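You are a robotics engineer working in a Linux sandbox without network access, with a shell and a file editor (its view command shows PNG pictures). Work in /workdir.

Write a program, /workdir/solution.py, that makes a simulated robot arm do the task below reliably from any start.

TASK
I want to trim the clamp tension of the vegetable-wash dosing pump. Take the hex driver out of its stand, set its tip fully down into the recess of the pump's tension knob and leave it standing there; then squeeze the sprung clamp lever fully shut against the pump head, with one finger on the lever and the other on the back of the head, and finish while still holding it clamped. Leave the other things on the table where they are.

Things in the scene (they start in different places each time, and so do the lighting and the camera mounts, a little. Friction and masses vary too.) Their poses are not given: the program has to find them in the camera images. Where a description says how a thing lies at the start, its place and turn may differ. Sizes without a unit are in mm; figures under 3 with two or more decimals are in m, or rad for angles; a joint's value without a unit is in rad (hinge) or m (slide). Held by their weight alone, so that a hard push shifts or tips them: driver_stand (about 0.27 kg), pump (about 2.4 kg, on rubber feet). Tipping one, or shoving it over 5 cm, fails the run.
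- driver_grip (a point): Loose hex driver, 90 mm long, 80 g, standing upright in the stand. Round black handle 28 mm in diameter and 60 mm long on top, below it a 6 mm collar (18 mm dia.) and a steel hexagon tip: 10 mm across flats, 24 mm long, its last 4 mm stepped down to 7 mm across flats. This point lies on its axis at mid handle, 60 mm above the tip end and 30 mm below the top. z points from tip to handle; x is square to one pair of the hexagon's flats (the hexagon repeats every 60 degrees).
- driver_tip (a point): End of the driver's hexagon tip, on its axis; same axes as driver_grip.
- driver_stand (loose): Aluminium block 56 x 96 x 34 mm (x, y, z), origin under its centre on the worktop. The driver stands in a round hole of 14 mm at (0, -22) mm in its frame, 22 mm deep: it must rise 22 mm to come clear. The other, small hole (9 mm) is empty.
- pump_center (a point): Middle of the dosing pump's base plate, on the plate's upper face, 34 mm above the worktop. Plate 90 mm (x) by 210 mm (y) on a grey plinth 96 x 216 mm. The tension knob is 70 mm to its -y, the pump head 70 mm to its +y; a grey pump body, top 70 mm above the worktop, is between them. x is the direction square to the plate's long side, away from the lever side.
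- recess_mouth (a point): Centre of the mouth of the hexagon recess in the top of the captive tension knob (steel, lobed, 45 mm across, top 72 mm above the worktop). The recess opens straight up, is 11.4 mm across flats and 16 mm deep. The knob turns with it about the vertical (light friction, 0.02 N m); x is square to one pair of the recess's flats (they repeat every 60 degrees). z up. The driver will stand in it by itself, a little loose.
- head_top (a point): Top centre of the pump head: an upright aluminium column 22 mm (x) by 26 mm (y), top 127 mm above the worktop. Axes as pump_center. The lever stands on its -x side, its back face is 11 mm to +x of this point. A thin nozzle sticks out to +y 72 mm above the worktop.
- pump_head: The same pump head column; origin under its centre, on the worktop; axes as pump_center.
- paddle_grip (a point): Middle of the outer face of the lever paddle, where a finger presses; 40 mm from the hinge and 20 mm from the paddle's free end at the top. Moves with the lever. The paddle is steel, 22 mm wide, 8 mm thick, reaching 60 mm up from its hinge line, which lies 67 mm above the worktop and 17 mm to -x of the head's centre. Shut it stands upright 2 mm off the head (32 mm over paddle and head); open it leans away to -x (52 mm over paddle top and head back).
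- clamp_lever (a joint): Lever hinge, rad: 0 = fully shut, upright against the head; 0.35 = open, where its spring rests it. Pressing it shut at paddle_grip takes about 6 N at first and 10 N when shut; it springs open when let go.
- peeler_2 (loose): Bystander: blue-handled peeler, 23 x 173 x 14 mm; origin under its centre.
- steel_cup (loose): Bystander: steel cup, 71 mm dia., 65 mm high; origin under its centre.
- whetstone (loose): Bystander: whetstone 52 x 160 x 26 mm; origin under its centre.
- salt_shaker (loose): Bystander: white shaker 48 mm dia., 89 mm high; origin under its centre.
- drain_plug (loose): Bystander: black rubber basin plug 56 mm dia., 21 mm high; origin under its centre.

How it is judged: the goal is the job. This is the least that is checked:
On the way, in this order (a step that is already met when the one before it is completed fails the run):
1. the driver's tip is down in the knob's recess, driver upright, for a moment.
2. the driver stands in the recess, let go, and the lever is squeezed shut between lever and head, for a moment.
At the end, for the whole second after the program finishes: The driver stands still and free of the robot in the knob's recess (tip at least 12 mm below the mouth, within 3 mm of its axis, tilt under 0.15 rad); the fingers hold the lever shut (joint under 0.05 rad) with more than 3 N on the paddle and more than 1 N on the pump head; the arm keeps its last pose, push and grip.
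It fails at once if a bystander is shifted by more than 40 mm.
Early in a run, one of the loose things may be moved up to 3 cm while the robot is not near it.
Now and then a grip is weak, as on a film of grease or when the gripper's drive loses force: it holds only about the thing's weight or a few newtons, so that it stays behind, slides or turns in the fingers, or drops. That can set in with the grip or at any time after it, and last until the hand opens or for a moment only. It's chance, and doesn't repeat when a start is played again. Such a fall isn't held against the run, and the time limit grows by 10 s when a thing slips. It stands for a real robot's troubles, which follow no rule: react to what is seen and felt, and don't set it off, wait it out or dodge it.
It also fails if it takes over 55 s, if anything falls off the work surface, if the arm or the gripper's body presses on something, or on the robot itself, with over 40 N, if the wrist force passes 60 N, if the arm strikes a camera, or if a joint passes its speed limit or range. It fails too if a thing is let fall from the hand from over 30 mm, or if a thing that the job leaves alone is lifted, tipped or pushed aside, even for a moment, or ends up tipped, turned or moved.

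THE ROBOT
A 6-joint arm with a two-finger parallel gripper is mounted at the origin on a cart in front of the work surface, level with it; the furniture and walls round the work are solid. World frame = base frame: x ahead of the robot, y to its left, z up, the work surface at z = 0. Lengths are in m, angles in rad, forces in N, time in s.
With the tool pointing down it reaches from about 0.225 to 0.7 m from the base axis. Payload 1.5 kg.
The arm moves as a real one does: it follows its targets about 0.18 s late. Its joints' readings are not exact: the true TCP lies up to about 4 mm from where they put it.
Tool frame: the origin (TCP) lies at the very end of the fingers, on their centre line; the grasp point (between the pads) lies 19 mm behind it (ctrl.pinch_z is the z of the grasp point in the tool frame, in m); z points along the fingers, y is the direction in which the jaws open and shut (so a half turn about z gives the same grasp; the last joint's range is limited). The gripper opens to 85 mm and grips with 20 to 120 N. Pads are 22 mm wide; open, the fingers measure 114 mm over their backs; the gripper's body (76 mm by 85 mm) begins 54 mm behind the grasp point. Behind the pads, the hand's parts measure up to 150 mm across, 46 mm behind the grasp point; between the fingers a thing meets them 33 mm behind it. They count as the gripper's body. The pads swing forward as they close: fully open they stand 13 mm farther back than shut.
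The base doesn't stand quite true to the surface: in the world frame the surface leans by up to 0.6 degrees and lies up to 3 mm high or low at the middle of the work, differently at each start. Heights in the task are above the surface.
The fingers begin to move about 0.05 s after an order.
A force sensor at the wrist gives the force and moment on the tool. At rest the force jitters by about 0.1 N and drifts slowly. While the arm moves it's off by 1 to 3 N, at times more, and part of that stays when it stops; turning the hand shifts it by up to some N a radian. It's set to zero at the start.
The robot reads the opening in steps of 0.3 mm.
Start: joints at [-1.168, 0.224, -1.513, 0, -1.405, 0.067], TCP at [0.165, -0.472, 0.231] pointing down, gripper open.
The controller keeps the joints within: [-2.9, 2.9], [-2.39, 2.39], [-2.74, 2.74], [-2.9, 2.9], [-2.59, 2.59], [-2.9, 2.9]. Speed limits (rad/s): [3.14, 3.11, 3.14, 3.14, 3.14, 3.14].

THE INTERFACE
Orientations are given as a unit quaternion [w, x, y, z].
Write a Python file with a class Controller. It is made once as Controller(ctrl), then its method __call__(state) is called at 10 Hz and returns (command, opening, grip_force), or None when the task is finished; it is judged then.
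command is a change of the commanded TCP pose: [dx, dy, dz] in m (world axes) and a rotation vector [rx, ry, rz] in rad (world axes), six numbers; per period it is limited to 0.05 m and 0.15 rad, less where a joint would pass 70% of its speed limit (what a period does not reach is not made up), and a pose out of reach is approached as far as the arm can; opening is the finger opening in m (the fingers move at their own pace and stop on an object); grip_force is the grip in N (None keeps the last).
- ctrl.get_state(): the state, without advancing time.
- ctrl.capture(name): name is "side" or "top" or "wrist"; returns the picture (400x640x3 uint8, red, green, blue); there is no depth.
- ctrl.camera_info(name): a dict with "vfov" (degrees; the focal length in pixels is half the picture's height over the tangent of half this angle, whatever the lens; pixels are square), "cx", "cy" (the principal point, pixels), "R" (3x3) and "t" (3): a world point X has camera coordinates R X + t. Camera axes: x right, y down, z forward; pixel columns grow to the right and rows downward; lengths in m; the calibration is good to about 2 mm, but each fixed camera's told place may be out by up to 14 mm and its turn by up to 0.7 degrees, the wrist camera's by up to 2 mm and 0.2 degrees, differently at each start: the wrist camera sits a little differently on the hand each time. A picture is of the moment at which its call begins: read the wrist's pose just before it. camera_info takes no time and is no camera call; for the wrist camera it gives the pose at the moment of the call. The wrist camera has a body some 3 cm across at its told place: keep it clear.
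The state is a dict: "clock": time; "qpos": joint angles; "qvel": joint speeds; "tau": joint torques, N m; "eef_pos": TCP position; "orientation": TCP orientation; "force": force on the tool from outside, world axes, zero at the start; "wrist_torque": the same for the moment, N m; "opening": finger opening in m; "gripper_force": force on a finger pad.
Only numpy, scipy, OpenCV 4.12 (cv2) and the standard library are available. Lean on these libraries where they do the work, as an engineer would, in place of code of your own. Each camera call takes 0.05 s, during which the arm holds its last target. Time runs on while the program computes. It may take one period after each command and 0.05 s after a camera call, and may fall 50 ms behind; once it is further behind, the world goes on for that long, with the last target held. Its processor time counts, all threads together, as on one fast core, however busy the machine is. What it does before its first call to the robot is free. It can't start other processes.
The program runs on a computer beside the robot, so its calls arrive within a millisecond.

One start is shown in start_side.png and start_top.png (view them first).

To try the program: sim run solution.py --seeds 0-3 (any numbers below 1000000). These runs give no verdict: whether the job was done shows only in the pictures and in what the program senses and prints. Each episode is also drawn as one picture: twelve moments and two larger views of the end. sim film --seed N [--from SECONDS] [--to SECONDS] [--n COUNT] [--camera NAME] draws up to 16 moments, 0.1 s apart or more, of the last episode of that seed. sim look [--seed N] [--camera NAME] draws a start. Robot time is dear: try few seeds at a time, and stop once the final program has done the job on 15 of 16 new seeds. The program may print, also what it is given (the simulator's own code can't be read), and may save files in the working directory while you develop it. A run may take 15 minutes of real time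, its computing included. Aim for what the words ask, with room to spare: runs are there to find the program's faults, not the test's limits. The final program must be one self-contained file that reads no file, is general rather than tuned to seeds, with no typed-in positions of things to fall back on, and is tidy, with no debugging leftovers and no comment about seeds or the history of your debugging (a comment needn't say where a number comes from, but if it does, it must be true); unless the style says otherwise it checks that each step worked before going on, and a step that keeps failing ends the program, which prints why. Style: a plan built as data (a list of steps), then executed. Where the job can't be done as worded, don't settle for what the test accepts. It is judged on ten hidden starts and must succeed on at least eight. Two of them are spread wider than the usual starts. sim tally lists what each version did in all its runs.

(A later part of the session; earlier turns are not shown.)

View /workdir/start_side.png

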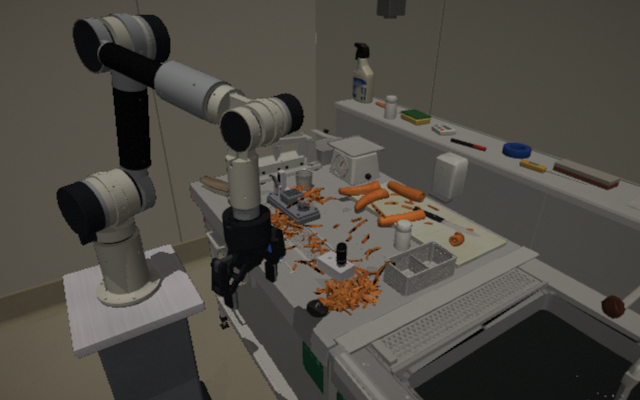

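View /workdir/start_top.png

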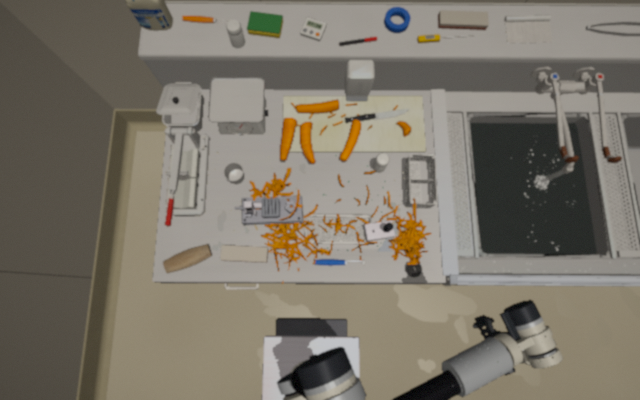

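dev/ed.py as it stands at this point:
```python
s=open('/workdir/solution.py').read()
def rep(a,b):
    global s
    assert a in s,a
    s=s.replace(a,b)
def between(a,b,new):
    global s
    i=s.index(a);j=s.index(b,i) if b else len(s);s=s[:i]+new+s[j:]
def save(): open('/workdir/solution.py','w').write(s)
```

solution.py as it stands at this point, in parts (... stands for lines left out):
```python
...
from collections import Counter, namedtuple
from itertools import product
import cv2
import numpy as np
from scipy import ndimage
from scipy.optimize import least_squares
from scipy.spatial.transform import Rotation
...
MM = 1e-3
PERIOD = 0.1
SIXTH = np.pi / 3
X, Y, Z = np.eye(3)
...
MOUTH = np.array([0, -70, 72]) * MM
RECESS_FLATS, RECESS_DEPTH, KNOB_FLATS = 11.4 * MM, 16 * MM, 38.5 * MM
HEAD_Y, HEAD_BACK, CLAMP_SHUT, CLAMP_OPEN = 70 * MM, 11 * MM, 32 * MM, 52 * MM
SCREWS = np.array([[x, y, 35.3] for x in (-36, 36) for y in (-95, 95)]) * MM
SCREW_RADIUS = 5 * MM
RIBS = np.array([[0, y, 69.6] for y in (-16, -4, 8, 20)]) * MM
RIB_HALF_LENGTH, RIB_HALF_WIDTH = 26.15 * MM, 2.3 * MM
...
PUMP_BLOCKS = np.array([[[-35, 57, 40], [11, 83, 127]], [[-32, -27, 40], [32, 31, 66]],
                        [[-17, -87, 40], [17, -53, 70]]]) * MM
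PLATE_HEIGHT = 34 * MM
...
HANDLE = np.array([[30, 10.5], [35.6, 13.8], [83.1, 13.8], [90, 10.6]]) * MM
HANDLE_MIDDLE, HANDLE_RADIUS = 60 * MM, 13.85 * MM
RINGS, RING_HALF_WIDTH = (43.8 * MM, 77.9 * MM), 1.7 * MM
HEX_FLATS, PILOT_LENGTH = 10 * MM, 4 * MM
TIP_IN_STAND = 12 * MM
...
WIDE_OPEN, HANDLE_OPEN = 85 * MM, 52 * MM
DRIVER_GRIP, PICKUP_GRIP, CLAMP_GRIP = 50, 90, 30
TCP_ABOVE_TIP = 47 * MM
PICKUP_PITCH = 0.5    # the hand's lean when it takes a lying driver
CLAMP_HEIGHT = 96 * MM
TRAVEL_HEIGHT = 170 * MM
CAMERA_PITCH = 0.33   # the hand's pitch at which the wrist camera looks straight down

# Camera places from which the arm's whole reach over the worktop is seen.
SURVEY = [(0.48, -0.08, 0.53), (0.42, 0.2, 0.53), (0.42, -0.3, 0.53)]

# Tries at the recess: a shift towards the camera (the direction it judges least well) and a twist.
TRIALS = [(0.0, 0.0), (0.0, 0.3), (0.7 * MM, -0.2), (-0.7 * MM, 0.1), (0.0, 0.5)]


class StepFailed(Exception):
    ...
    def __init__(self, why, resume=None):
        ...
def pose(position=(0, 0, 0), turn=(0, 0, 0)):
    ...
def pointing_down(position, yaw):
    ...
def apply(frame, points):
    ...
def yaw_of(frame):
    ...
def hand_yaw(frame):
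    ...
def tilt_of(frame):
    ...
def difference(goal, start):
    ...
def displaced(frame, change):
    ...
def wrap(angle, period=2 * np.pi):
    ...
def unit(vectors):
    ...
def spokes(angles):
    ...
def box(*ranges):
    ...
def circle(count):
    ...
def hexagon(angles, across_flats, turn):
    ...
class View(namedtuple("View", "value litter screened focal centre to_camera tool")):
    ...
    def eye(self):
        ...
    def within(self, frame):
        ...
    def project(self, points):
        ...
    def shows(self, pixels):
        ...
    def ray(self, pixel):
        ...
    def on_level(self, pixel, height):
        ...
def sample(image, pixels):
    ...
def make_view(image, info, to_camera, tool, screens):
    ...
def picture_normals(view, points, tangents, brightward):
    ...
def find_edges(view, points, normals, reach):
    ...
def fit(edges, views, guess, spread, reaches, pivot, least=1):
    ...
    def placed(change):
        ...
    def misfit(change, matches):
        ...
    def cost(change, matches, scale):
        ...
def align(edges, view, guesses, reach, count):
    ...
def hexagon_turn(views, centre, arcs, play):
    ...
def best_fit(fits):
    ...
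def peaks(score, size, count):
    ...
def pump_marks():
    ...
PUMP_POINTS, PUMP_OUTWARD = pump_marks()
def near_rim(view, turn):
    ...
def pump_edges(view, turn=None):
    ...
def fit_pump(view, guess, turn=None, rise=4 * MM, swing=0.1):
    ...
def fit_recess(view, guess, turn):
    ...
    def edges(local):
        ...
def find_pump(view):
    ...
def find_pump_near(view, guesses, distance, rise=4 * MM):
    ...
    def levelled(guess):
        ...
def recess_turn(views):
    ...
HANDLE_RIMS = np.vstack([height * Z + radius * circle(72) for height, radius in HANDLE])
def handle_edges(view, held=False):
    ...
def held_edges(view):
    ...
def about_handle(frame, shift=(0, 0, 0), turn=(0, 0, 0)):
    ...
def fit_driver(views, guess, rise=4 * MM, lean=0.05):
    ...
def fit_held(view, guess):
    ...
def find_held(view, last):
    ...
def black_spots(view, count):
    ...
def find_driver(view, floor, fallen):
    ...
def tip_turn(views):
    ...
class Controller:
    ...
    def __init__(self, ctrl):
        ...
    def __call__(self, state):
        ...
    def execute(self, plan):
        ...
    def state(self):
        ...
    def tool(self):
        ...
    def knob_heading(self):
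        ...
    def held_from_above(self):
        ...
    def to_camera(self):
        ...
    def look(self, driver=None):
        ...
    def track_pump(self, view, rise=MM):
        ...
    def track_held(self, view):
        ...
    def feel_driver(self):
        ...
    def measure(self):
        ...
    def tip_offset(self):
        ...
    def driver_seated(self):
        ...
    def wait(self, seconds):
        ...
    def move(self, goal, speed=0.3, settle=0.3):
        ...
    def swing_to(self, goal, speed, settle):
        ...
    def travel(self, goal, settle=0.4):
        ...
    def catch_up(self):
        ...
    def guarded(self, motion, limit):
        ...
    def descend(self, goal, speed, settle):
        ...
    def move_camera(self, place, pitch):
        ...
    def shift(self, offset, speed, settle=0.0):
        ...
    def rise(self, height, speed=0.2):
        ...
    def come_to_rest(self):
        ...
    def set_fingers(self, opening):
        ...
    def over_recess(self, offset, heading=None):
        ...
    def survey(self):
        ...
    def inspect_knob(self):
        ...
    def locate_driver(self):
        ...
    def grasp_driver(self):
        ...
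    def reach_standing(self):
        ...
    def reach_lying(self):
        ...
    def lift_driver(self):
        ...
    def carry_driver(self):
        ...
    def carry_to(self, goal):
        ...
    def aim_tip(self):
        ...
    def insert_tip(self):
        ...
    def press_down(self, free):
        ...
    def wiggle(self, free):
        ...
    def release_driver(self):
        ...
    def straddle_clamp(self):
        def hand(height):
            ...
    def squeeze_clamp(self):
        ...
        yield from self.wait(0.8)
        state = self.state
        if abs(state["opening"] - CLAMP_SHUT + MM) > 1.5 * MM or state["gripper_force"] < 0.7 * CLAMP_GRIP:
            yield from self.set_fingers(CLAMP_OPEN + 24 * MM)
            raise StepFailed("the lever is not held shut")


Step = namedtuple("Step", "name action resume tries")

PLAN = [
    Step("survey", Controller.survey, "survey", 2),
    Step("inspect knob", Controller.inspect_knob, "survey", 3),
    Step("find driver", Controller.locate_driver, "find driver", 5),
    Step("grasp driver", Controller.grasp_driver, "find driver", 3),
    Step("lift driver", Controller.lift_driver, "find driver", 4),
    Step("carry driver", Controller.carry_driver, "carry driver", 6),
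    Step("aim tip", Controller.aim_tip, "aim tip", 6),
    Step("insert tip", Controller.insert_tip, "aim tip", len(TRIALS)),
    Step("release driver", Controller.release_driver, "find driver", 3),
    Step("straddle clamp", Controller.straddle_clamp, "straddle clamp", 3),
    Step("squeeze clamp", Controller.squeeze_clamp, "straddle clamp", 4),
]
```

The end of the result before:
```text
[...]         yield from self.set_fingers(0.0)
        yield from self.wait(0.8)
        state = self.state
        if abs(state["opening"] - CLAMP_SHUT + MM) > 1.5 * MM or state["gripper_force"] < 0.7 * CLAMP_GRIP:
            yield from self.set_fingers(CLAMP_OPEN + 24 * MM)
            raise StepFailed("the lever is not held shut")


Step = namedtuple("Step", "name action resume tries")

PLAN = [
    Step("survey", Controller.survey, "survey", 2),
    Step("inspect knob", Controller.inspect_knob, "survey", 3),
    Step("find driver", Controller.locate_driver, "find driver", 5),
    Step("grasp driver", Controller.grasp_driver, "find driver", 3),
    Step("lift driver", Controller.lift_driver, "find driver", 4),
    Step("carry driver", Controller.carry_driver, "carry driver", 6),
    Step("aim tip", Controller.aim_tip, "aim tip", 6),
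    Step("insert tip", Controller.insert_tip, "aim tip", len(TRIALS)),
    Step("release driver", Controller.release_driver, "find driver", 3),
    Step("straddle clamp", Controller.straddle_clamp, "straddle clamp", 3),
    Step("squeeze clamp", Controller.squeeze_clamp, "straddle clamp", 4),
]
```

```bash
cd /workdir/dev; python3 - <<'E'
from ed import *
rep("# Camera places from which the arm's whole reach over the worktop is seen.","# Camera places from which the worktop is searched, in this order.")
rep('Step = namedtuple("Step"','# After a failure the plan goes on from the step named resume; after tries failures it ends.\nStep = namedtuple("Step"')
save()
E
cd ..; sim run solution.py --seeds 1000-1007 | grep -v printed; sim run solution.py --seeds 1008-1015 | grep -v printed
```

```text
seed 1000: ran (26.52 s, 0.42 s of it while the program computed)
  peaks (forces smoothed over 0.04 s; joint_speed as a share of its limit): {'wrist_N': 13.45, 'joint_speed': 0.48}
    25.2 s: the driver stands in the knob and the lever is held shut.
seed 1001: ran (27.73 s, 0.48 s of it while the program computed)
  peaks (forces smoothed over 0.04 s; joint_speed as a share of its limit): {'wrist_N': 12.01, 'joint_speed': 0.46}
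    26.4 s: the driver stands in the knob and the lever is held shut.
seed 1002: ran (26.68 s, 0.53 s of it while the program computed)
  peaks (forces smoothed over 0.04 s; joint_speed as a share of its limit): {'wrist_N': 12.06, 'joint_speed': 0.48}
    25.4 s: the driver stands in the knob and the lever is held shut.
seed 1003: ran (25.42 s, 0.38 s of it while the program computed)
  peaks (forces smoothed over 0.04 s; joint_speed as a share of its limit): {'wrist_N': 13.48, 'joint_speed': 0.49}
    24.1 s: the driver stands in the knob and the lever is held shut.
seed 1004: ran (26.47 s, 0.42 s of it while the program computed)
  peaks (forces smoothed over 0.04 s; joint_speed as a share of its limit): {'wrist_N': 14.63, 'joint_speed': 0.47}
    25.2 s: the driver stands in the knob and the lever is held shut.
seed 1005: ran (26.44 s, 0.54 s of it while the program computed)
  peaks (forces smoothed over 0.04 s; joint_speed as a share of its limit): {'wrist_N': 13.38, 'joint_speed': 0.5}
    25.1 s: the driver stands in the knob and the lever is held shut.
seed 1006: ran (32.73 s, 0.53 s of it while the program computed)
  peaks (forces smoothed over 0.04 s; joint_speed as a share of its limit): {'wrist_N': 12.35, 'joint_speed': 0.51}
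    9.8 s: 'lift driver' failed: the grip is weak
    31.4 s: the driver stands in the knob and the lever is held shut.
seed 1007: ran (26.41 s, 0.46 s of it while the program computed)
  peaks (forces smoothed over 0.04 s; joint_speed as a share of its limit): {'wrist_N': 14.04, 'joint_speed': 0.48}
    25.1 s: the driver stands in the knob and the lever is held shut.
seed 1000 drawn, picture: /workdir/pics/film_56_1000.png
seed 1001 drawn, picture: /workdir/pics/film_56_1001.png
seed 1002 drawn, picture: /workdir/pics/film_56_1002.png
seed 1003 drawn, picture: /workdir/pics/film_56_1003.png
seed 1004 drawn, picture: /workdir/pics/film_56_1004.png
seed 1005 drawn, picture: /workdir/pics/film_56_1005.png
seed 1006 drawn, picture: /workdir/pics/film_56_1006.png
seed 1007 drawn, picture: /workdir/pics/film_56_1007.png
8 run
seed 1008: ran (27.03 s, 0.43 s of it while the program computed)
  peaks (forces smoothed over 0.04 s; joint_speed as a share of its limit): {'wrist_N': 11.68, 'joint_speed': 0.46}
    25.7 s: the driver stands in the knob and the lever is held shut.
seed 1009: ran (26.32 s, 0.38 s of it while the program computed)
  peaks (forces smoothed over 0.04 s; joint_speed as a share of its limit): {'wrist_N': 12.4, 'joint_speed': 0.46}
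    25.0 s: the driver stands in the knob and the lever is held shut.
seed 1010: ran (26.16 s, 0.51 s of it while the program computed)
  peaks (forces smoothed over 0.04 s; joint_speed as a share of its limit): {'wrist_N': 13.29, 'joint_speed': 0.47}
    24.9 s: the driver stands in the knob and the lever is held shut.
seed 1011: ran (26.24 s, 0.49 s of it while the program computed)
  peaks (forces smoothed over 0.04 s; joint_speed as a share of its limit): {'wrist_N': 12.35, 'joint_speed': 0.5}
    24.9 s: the driver stands in the knob and the lever is held shut.
seed 1012: ran (27.85 s, 0.5 s of it while the program computed)
  peaks (forces smoothed over 0.04 s; joint_speed as a share of its limit): {'wrist_N': 12.22, 'joint_speed': 0.46}
    26.6 s: the driver stands in the knob and the lever is held shut.
seed 1013: ran (25.79 s, 0.49 s of it while the program computed)
  peaks (forces smoothed over 0.04 s; joint_speed as a share of its limit): {'wrist_N': 13.17, 'joint_speed': 0.5}
    24.5 s: the driver stands in the knob and the lever is held shut.
seed 1014: ran (28.07 s, 0.53 s of it while the program computed)
  peaks (forces smoothed over 0.04 s; joint_speed as a share of its limit): {'wrist_N': 11.62, 'joint_speed': 0.46}
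    26.8 s: the driver stands in the knob and the lever is held shut.
seed 1015: ran (26.55 s, 0.45 s of it while the program computed)
  peaks (forces smoothed over 0.04 s; joint_speed as a share of its limit): {'wrist_N': 13.38, 'joint_speed': 0.47}
    25.2 s: the driver stands in the knob and the lever is held shut.
seed 1008 drawn, picture: /workdir/pics/film_64_1008.png
seed 1009 drawn, picture: /workdir/pics/film_64_1009.png
seed 1010 drawn, picture: /workdir/pics/film_64_1010.png
seed 1011 drawn, picture: /workdir/pics/film_64_1011.png
seed 1012 drawn, picture: /workdir/pics/film_64_1012.png
seed 1013 drawn, picture: /workdir/pics/film_64_1013.png
seed 1014 drawn, picture: /workdir/pics/film_64_1014.png
seed 1015 drawn, picture: /workdir/pics/film_64_1015.png
8 run
```

```bash
cd /workdir; python3 -c "
import cv2,glob,numpy as np
o=[]
for s in range(1000,1016):
    im=cv2.imread(glob.glob(f'pics/film_*_{s}.png')[0])
    t=np.hstack([cv2.resize(im[860:1110,235:405],(170,280)),cv2.resize(im[810:1000,760:1020],(360,280),interpolation=cv2.INTER_CUBIC)]);cv2.putText(t,str(s),(4,18),0,.6,(0,255,255),2);o.append(t)
o+=[o[0]*0]*2
cv2.imwrite('m1.png',np.vstack([np.hstack(o[i:i+3]) for i in range(0,18,3)]))"; sim tally | tail -30
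```

View /workdir/m1.png

```text
versions 1-3: 3 runs
version 4, dev/e3.py: 1 runs, on seeds 0; peak wrist force 1 N, highest fall 0 mm, largest shift of a thing to be left alone 0 mm
version 5, dev/dbg.py: 3 runs, on seeds 0-2; peak wrist force 1 N, highest fall 0 mm, largest shift of a thing to be left alone 0 mm
version 6, dev/dbg.py: 3 runs, on seeds 0-2; peak wrist force 15 N, highest fall 0 mm, largest shift of a thing to be left alone 4 mm
version 7, dev/dbg.py: 8 runs, on seeds 2-9; peak wrist force 15 N, highest fall 0 mm, largest shift of a thing to be left alone 4 mm
version 8, dev/dbg.py: 10 runs, on seeds 2-3,9-16; peak wrist force 15 N, highest fall 0 mm, largest shift of a thing to be left alone 2 mm
version 9, dev/dbg.py: 3 runs, on seeds 11-13; peak wrist force 9 N, highest fall 64 mm, largest shift of a thing to be left alone 28 mm
version 10, dev/dbg.py: 5 runs, on seeds 11-15; peak wrist force 30 N, highest fall 84 mm, largest shift of a thing to be left alone 17 mm
version 11, dev/dbg.py: 5 runs, on seeds 14-18; peak wrist force 44 N, highest fall 66 mm, largest shift of a thing to be left alone 5 mm
version 12, dev/dbg.py: 2 runs, on seeds 17-18; peak wrist force 21 N, highest fall 44 mm, largest shift of a thing to be left alone 0 mm
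version 13, dev/dbg.py: 2 runs, on seeds 19-20; peak wrist force 14 N, highest fall 0 mm, largest shift of a thing to be left alone 0 mm
version 14, dev/dbg.py: 3 runs, on seeds 21-23; peak wrist force 20 N, highest fall 100 mm, largest shift of a thing to be left alone 5 mm
version 15, solution.py as it stands: 16 runs, on seeds 1000-1015; peak wrist force 15 N, highest fall 0 mm, largest shift of a thing to be left alone 1 mm
```

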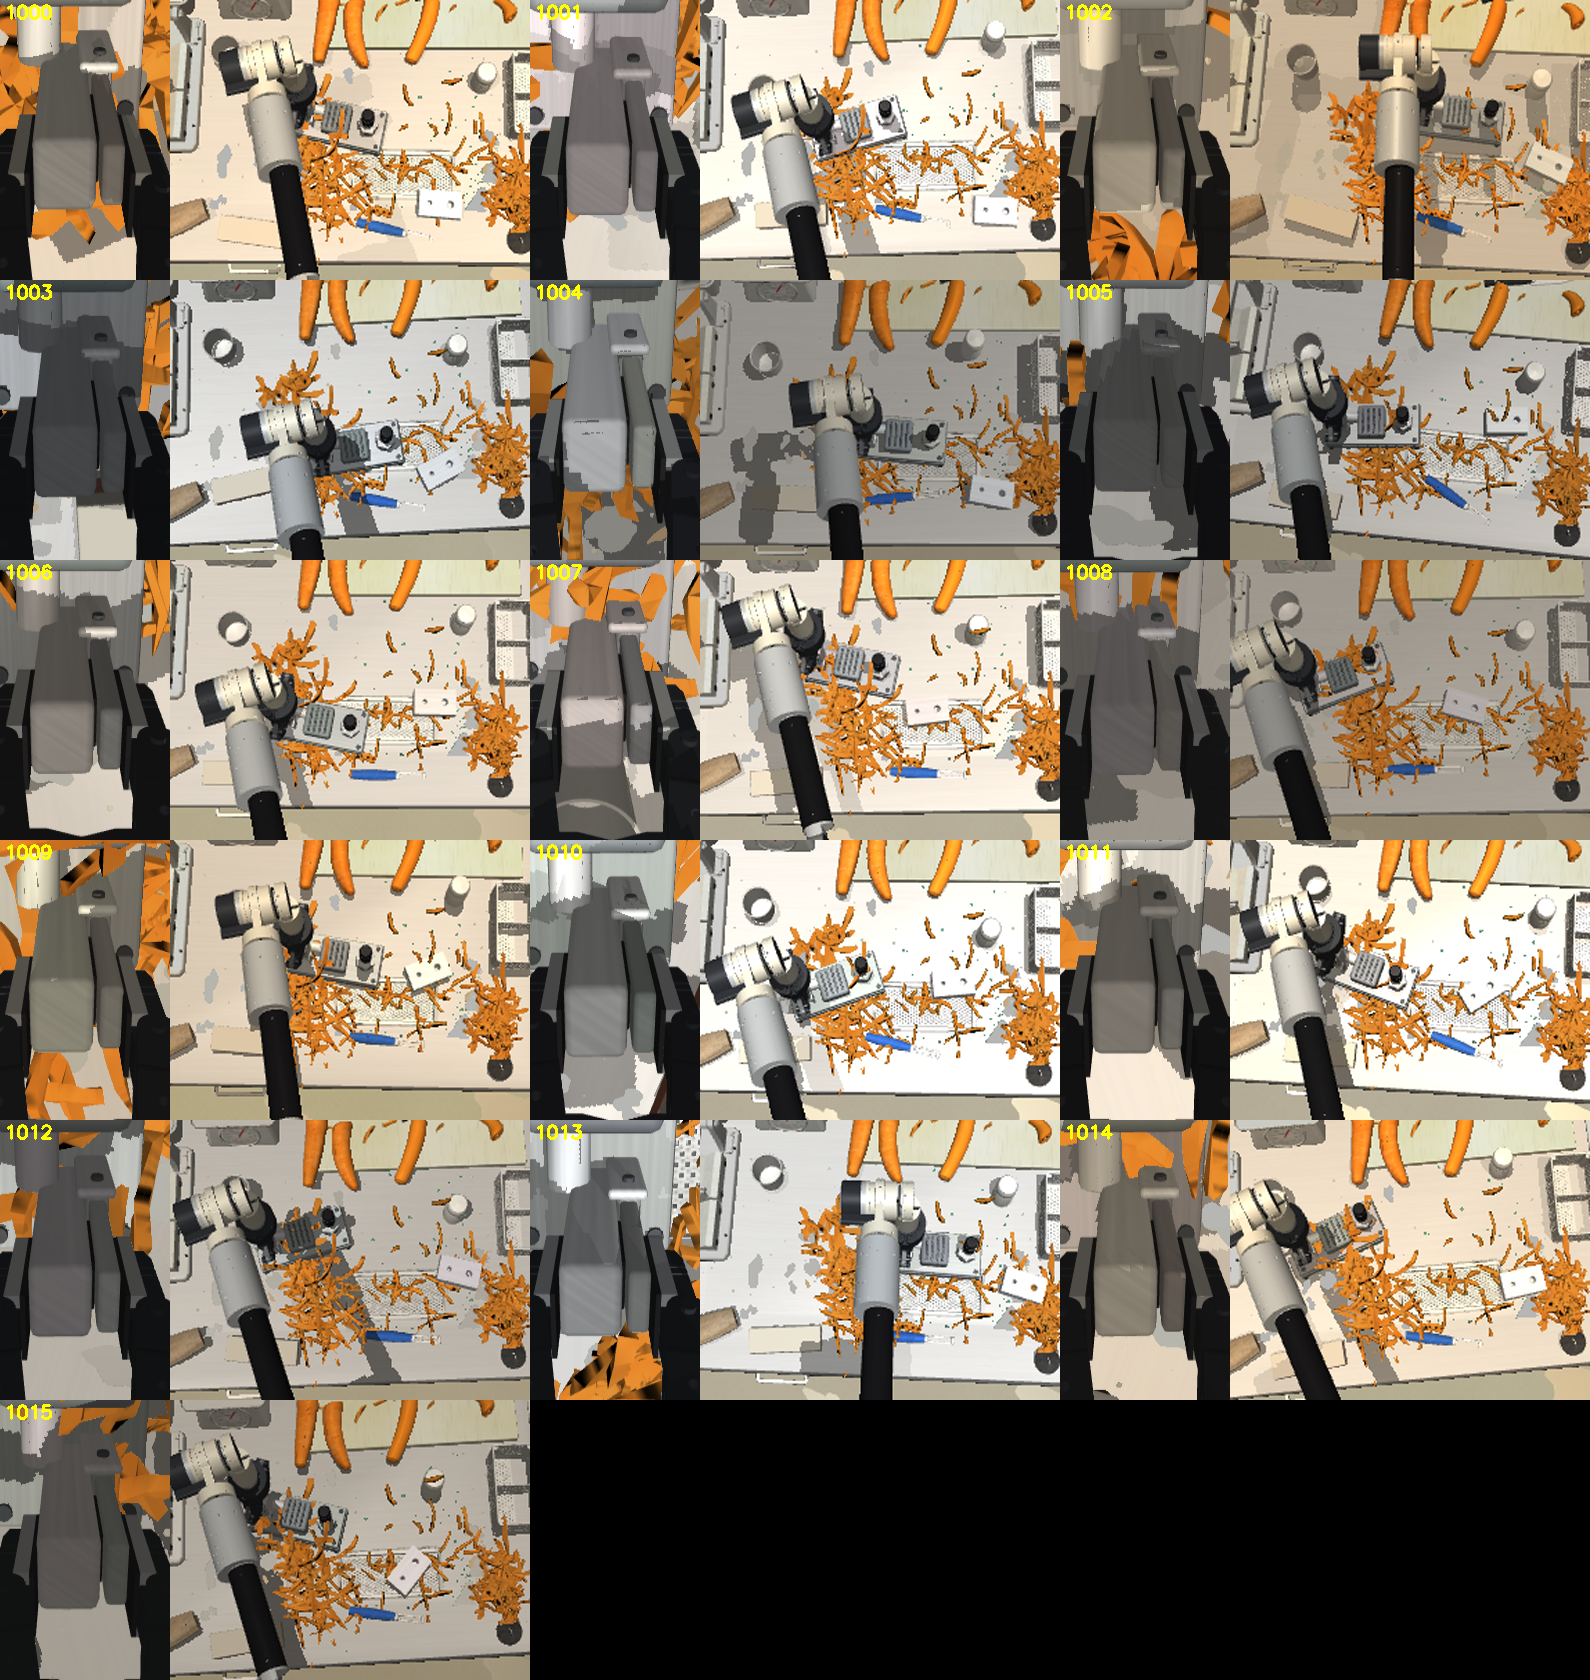

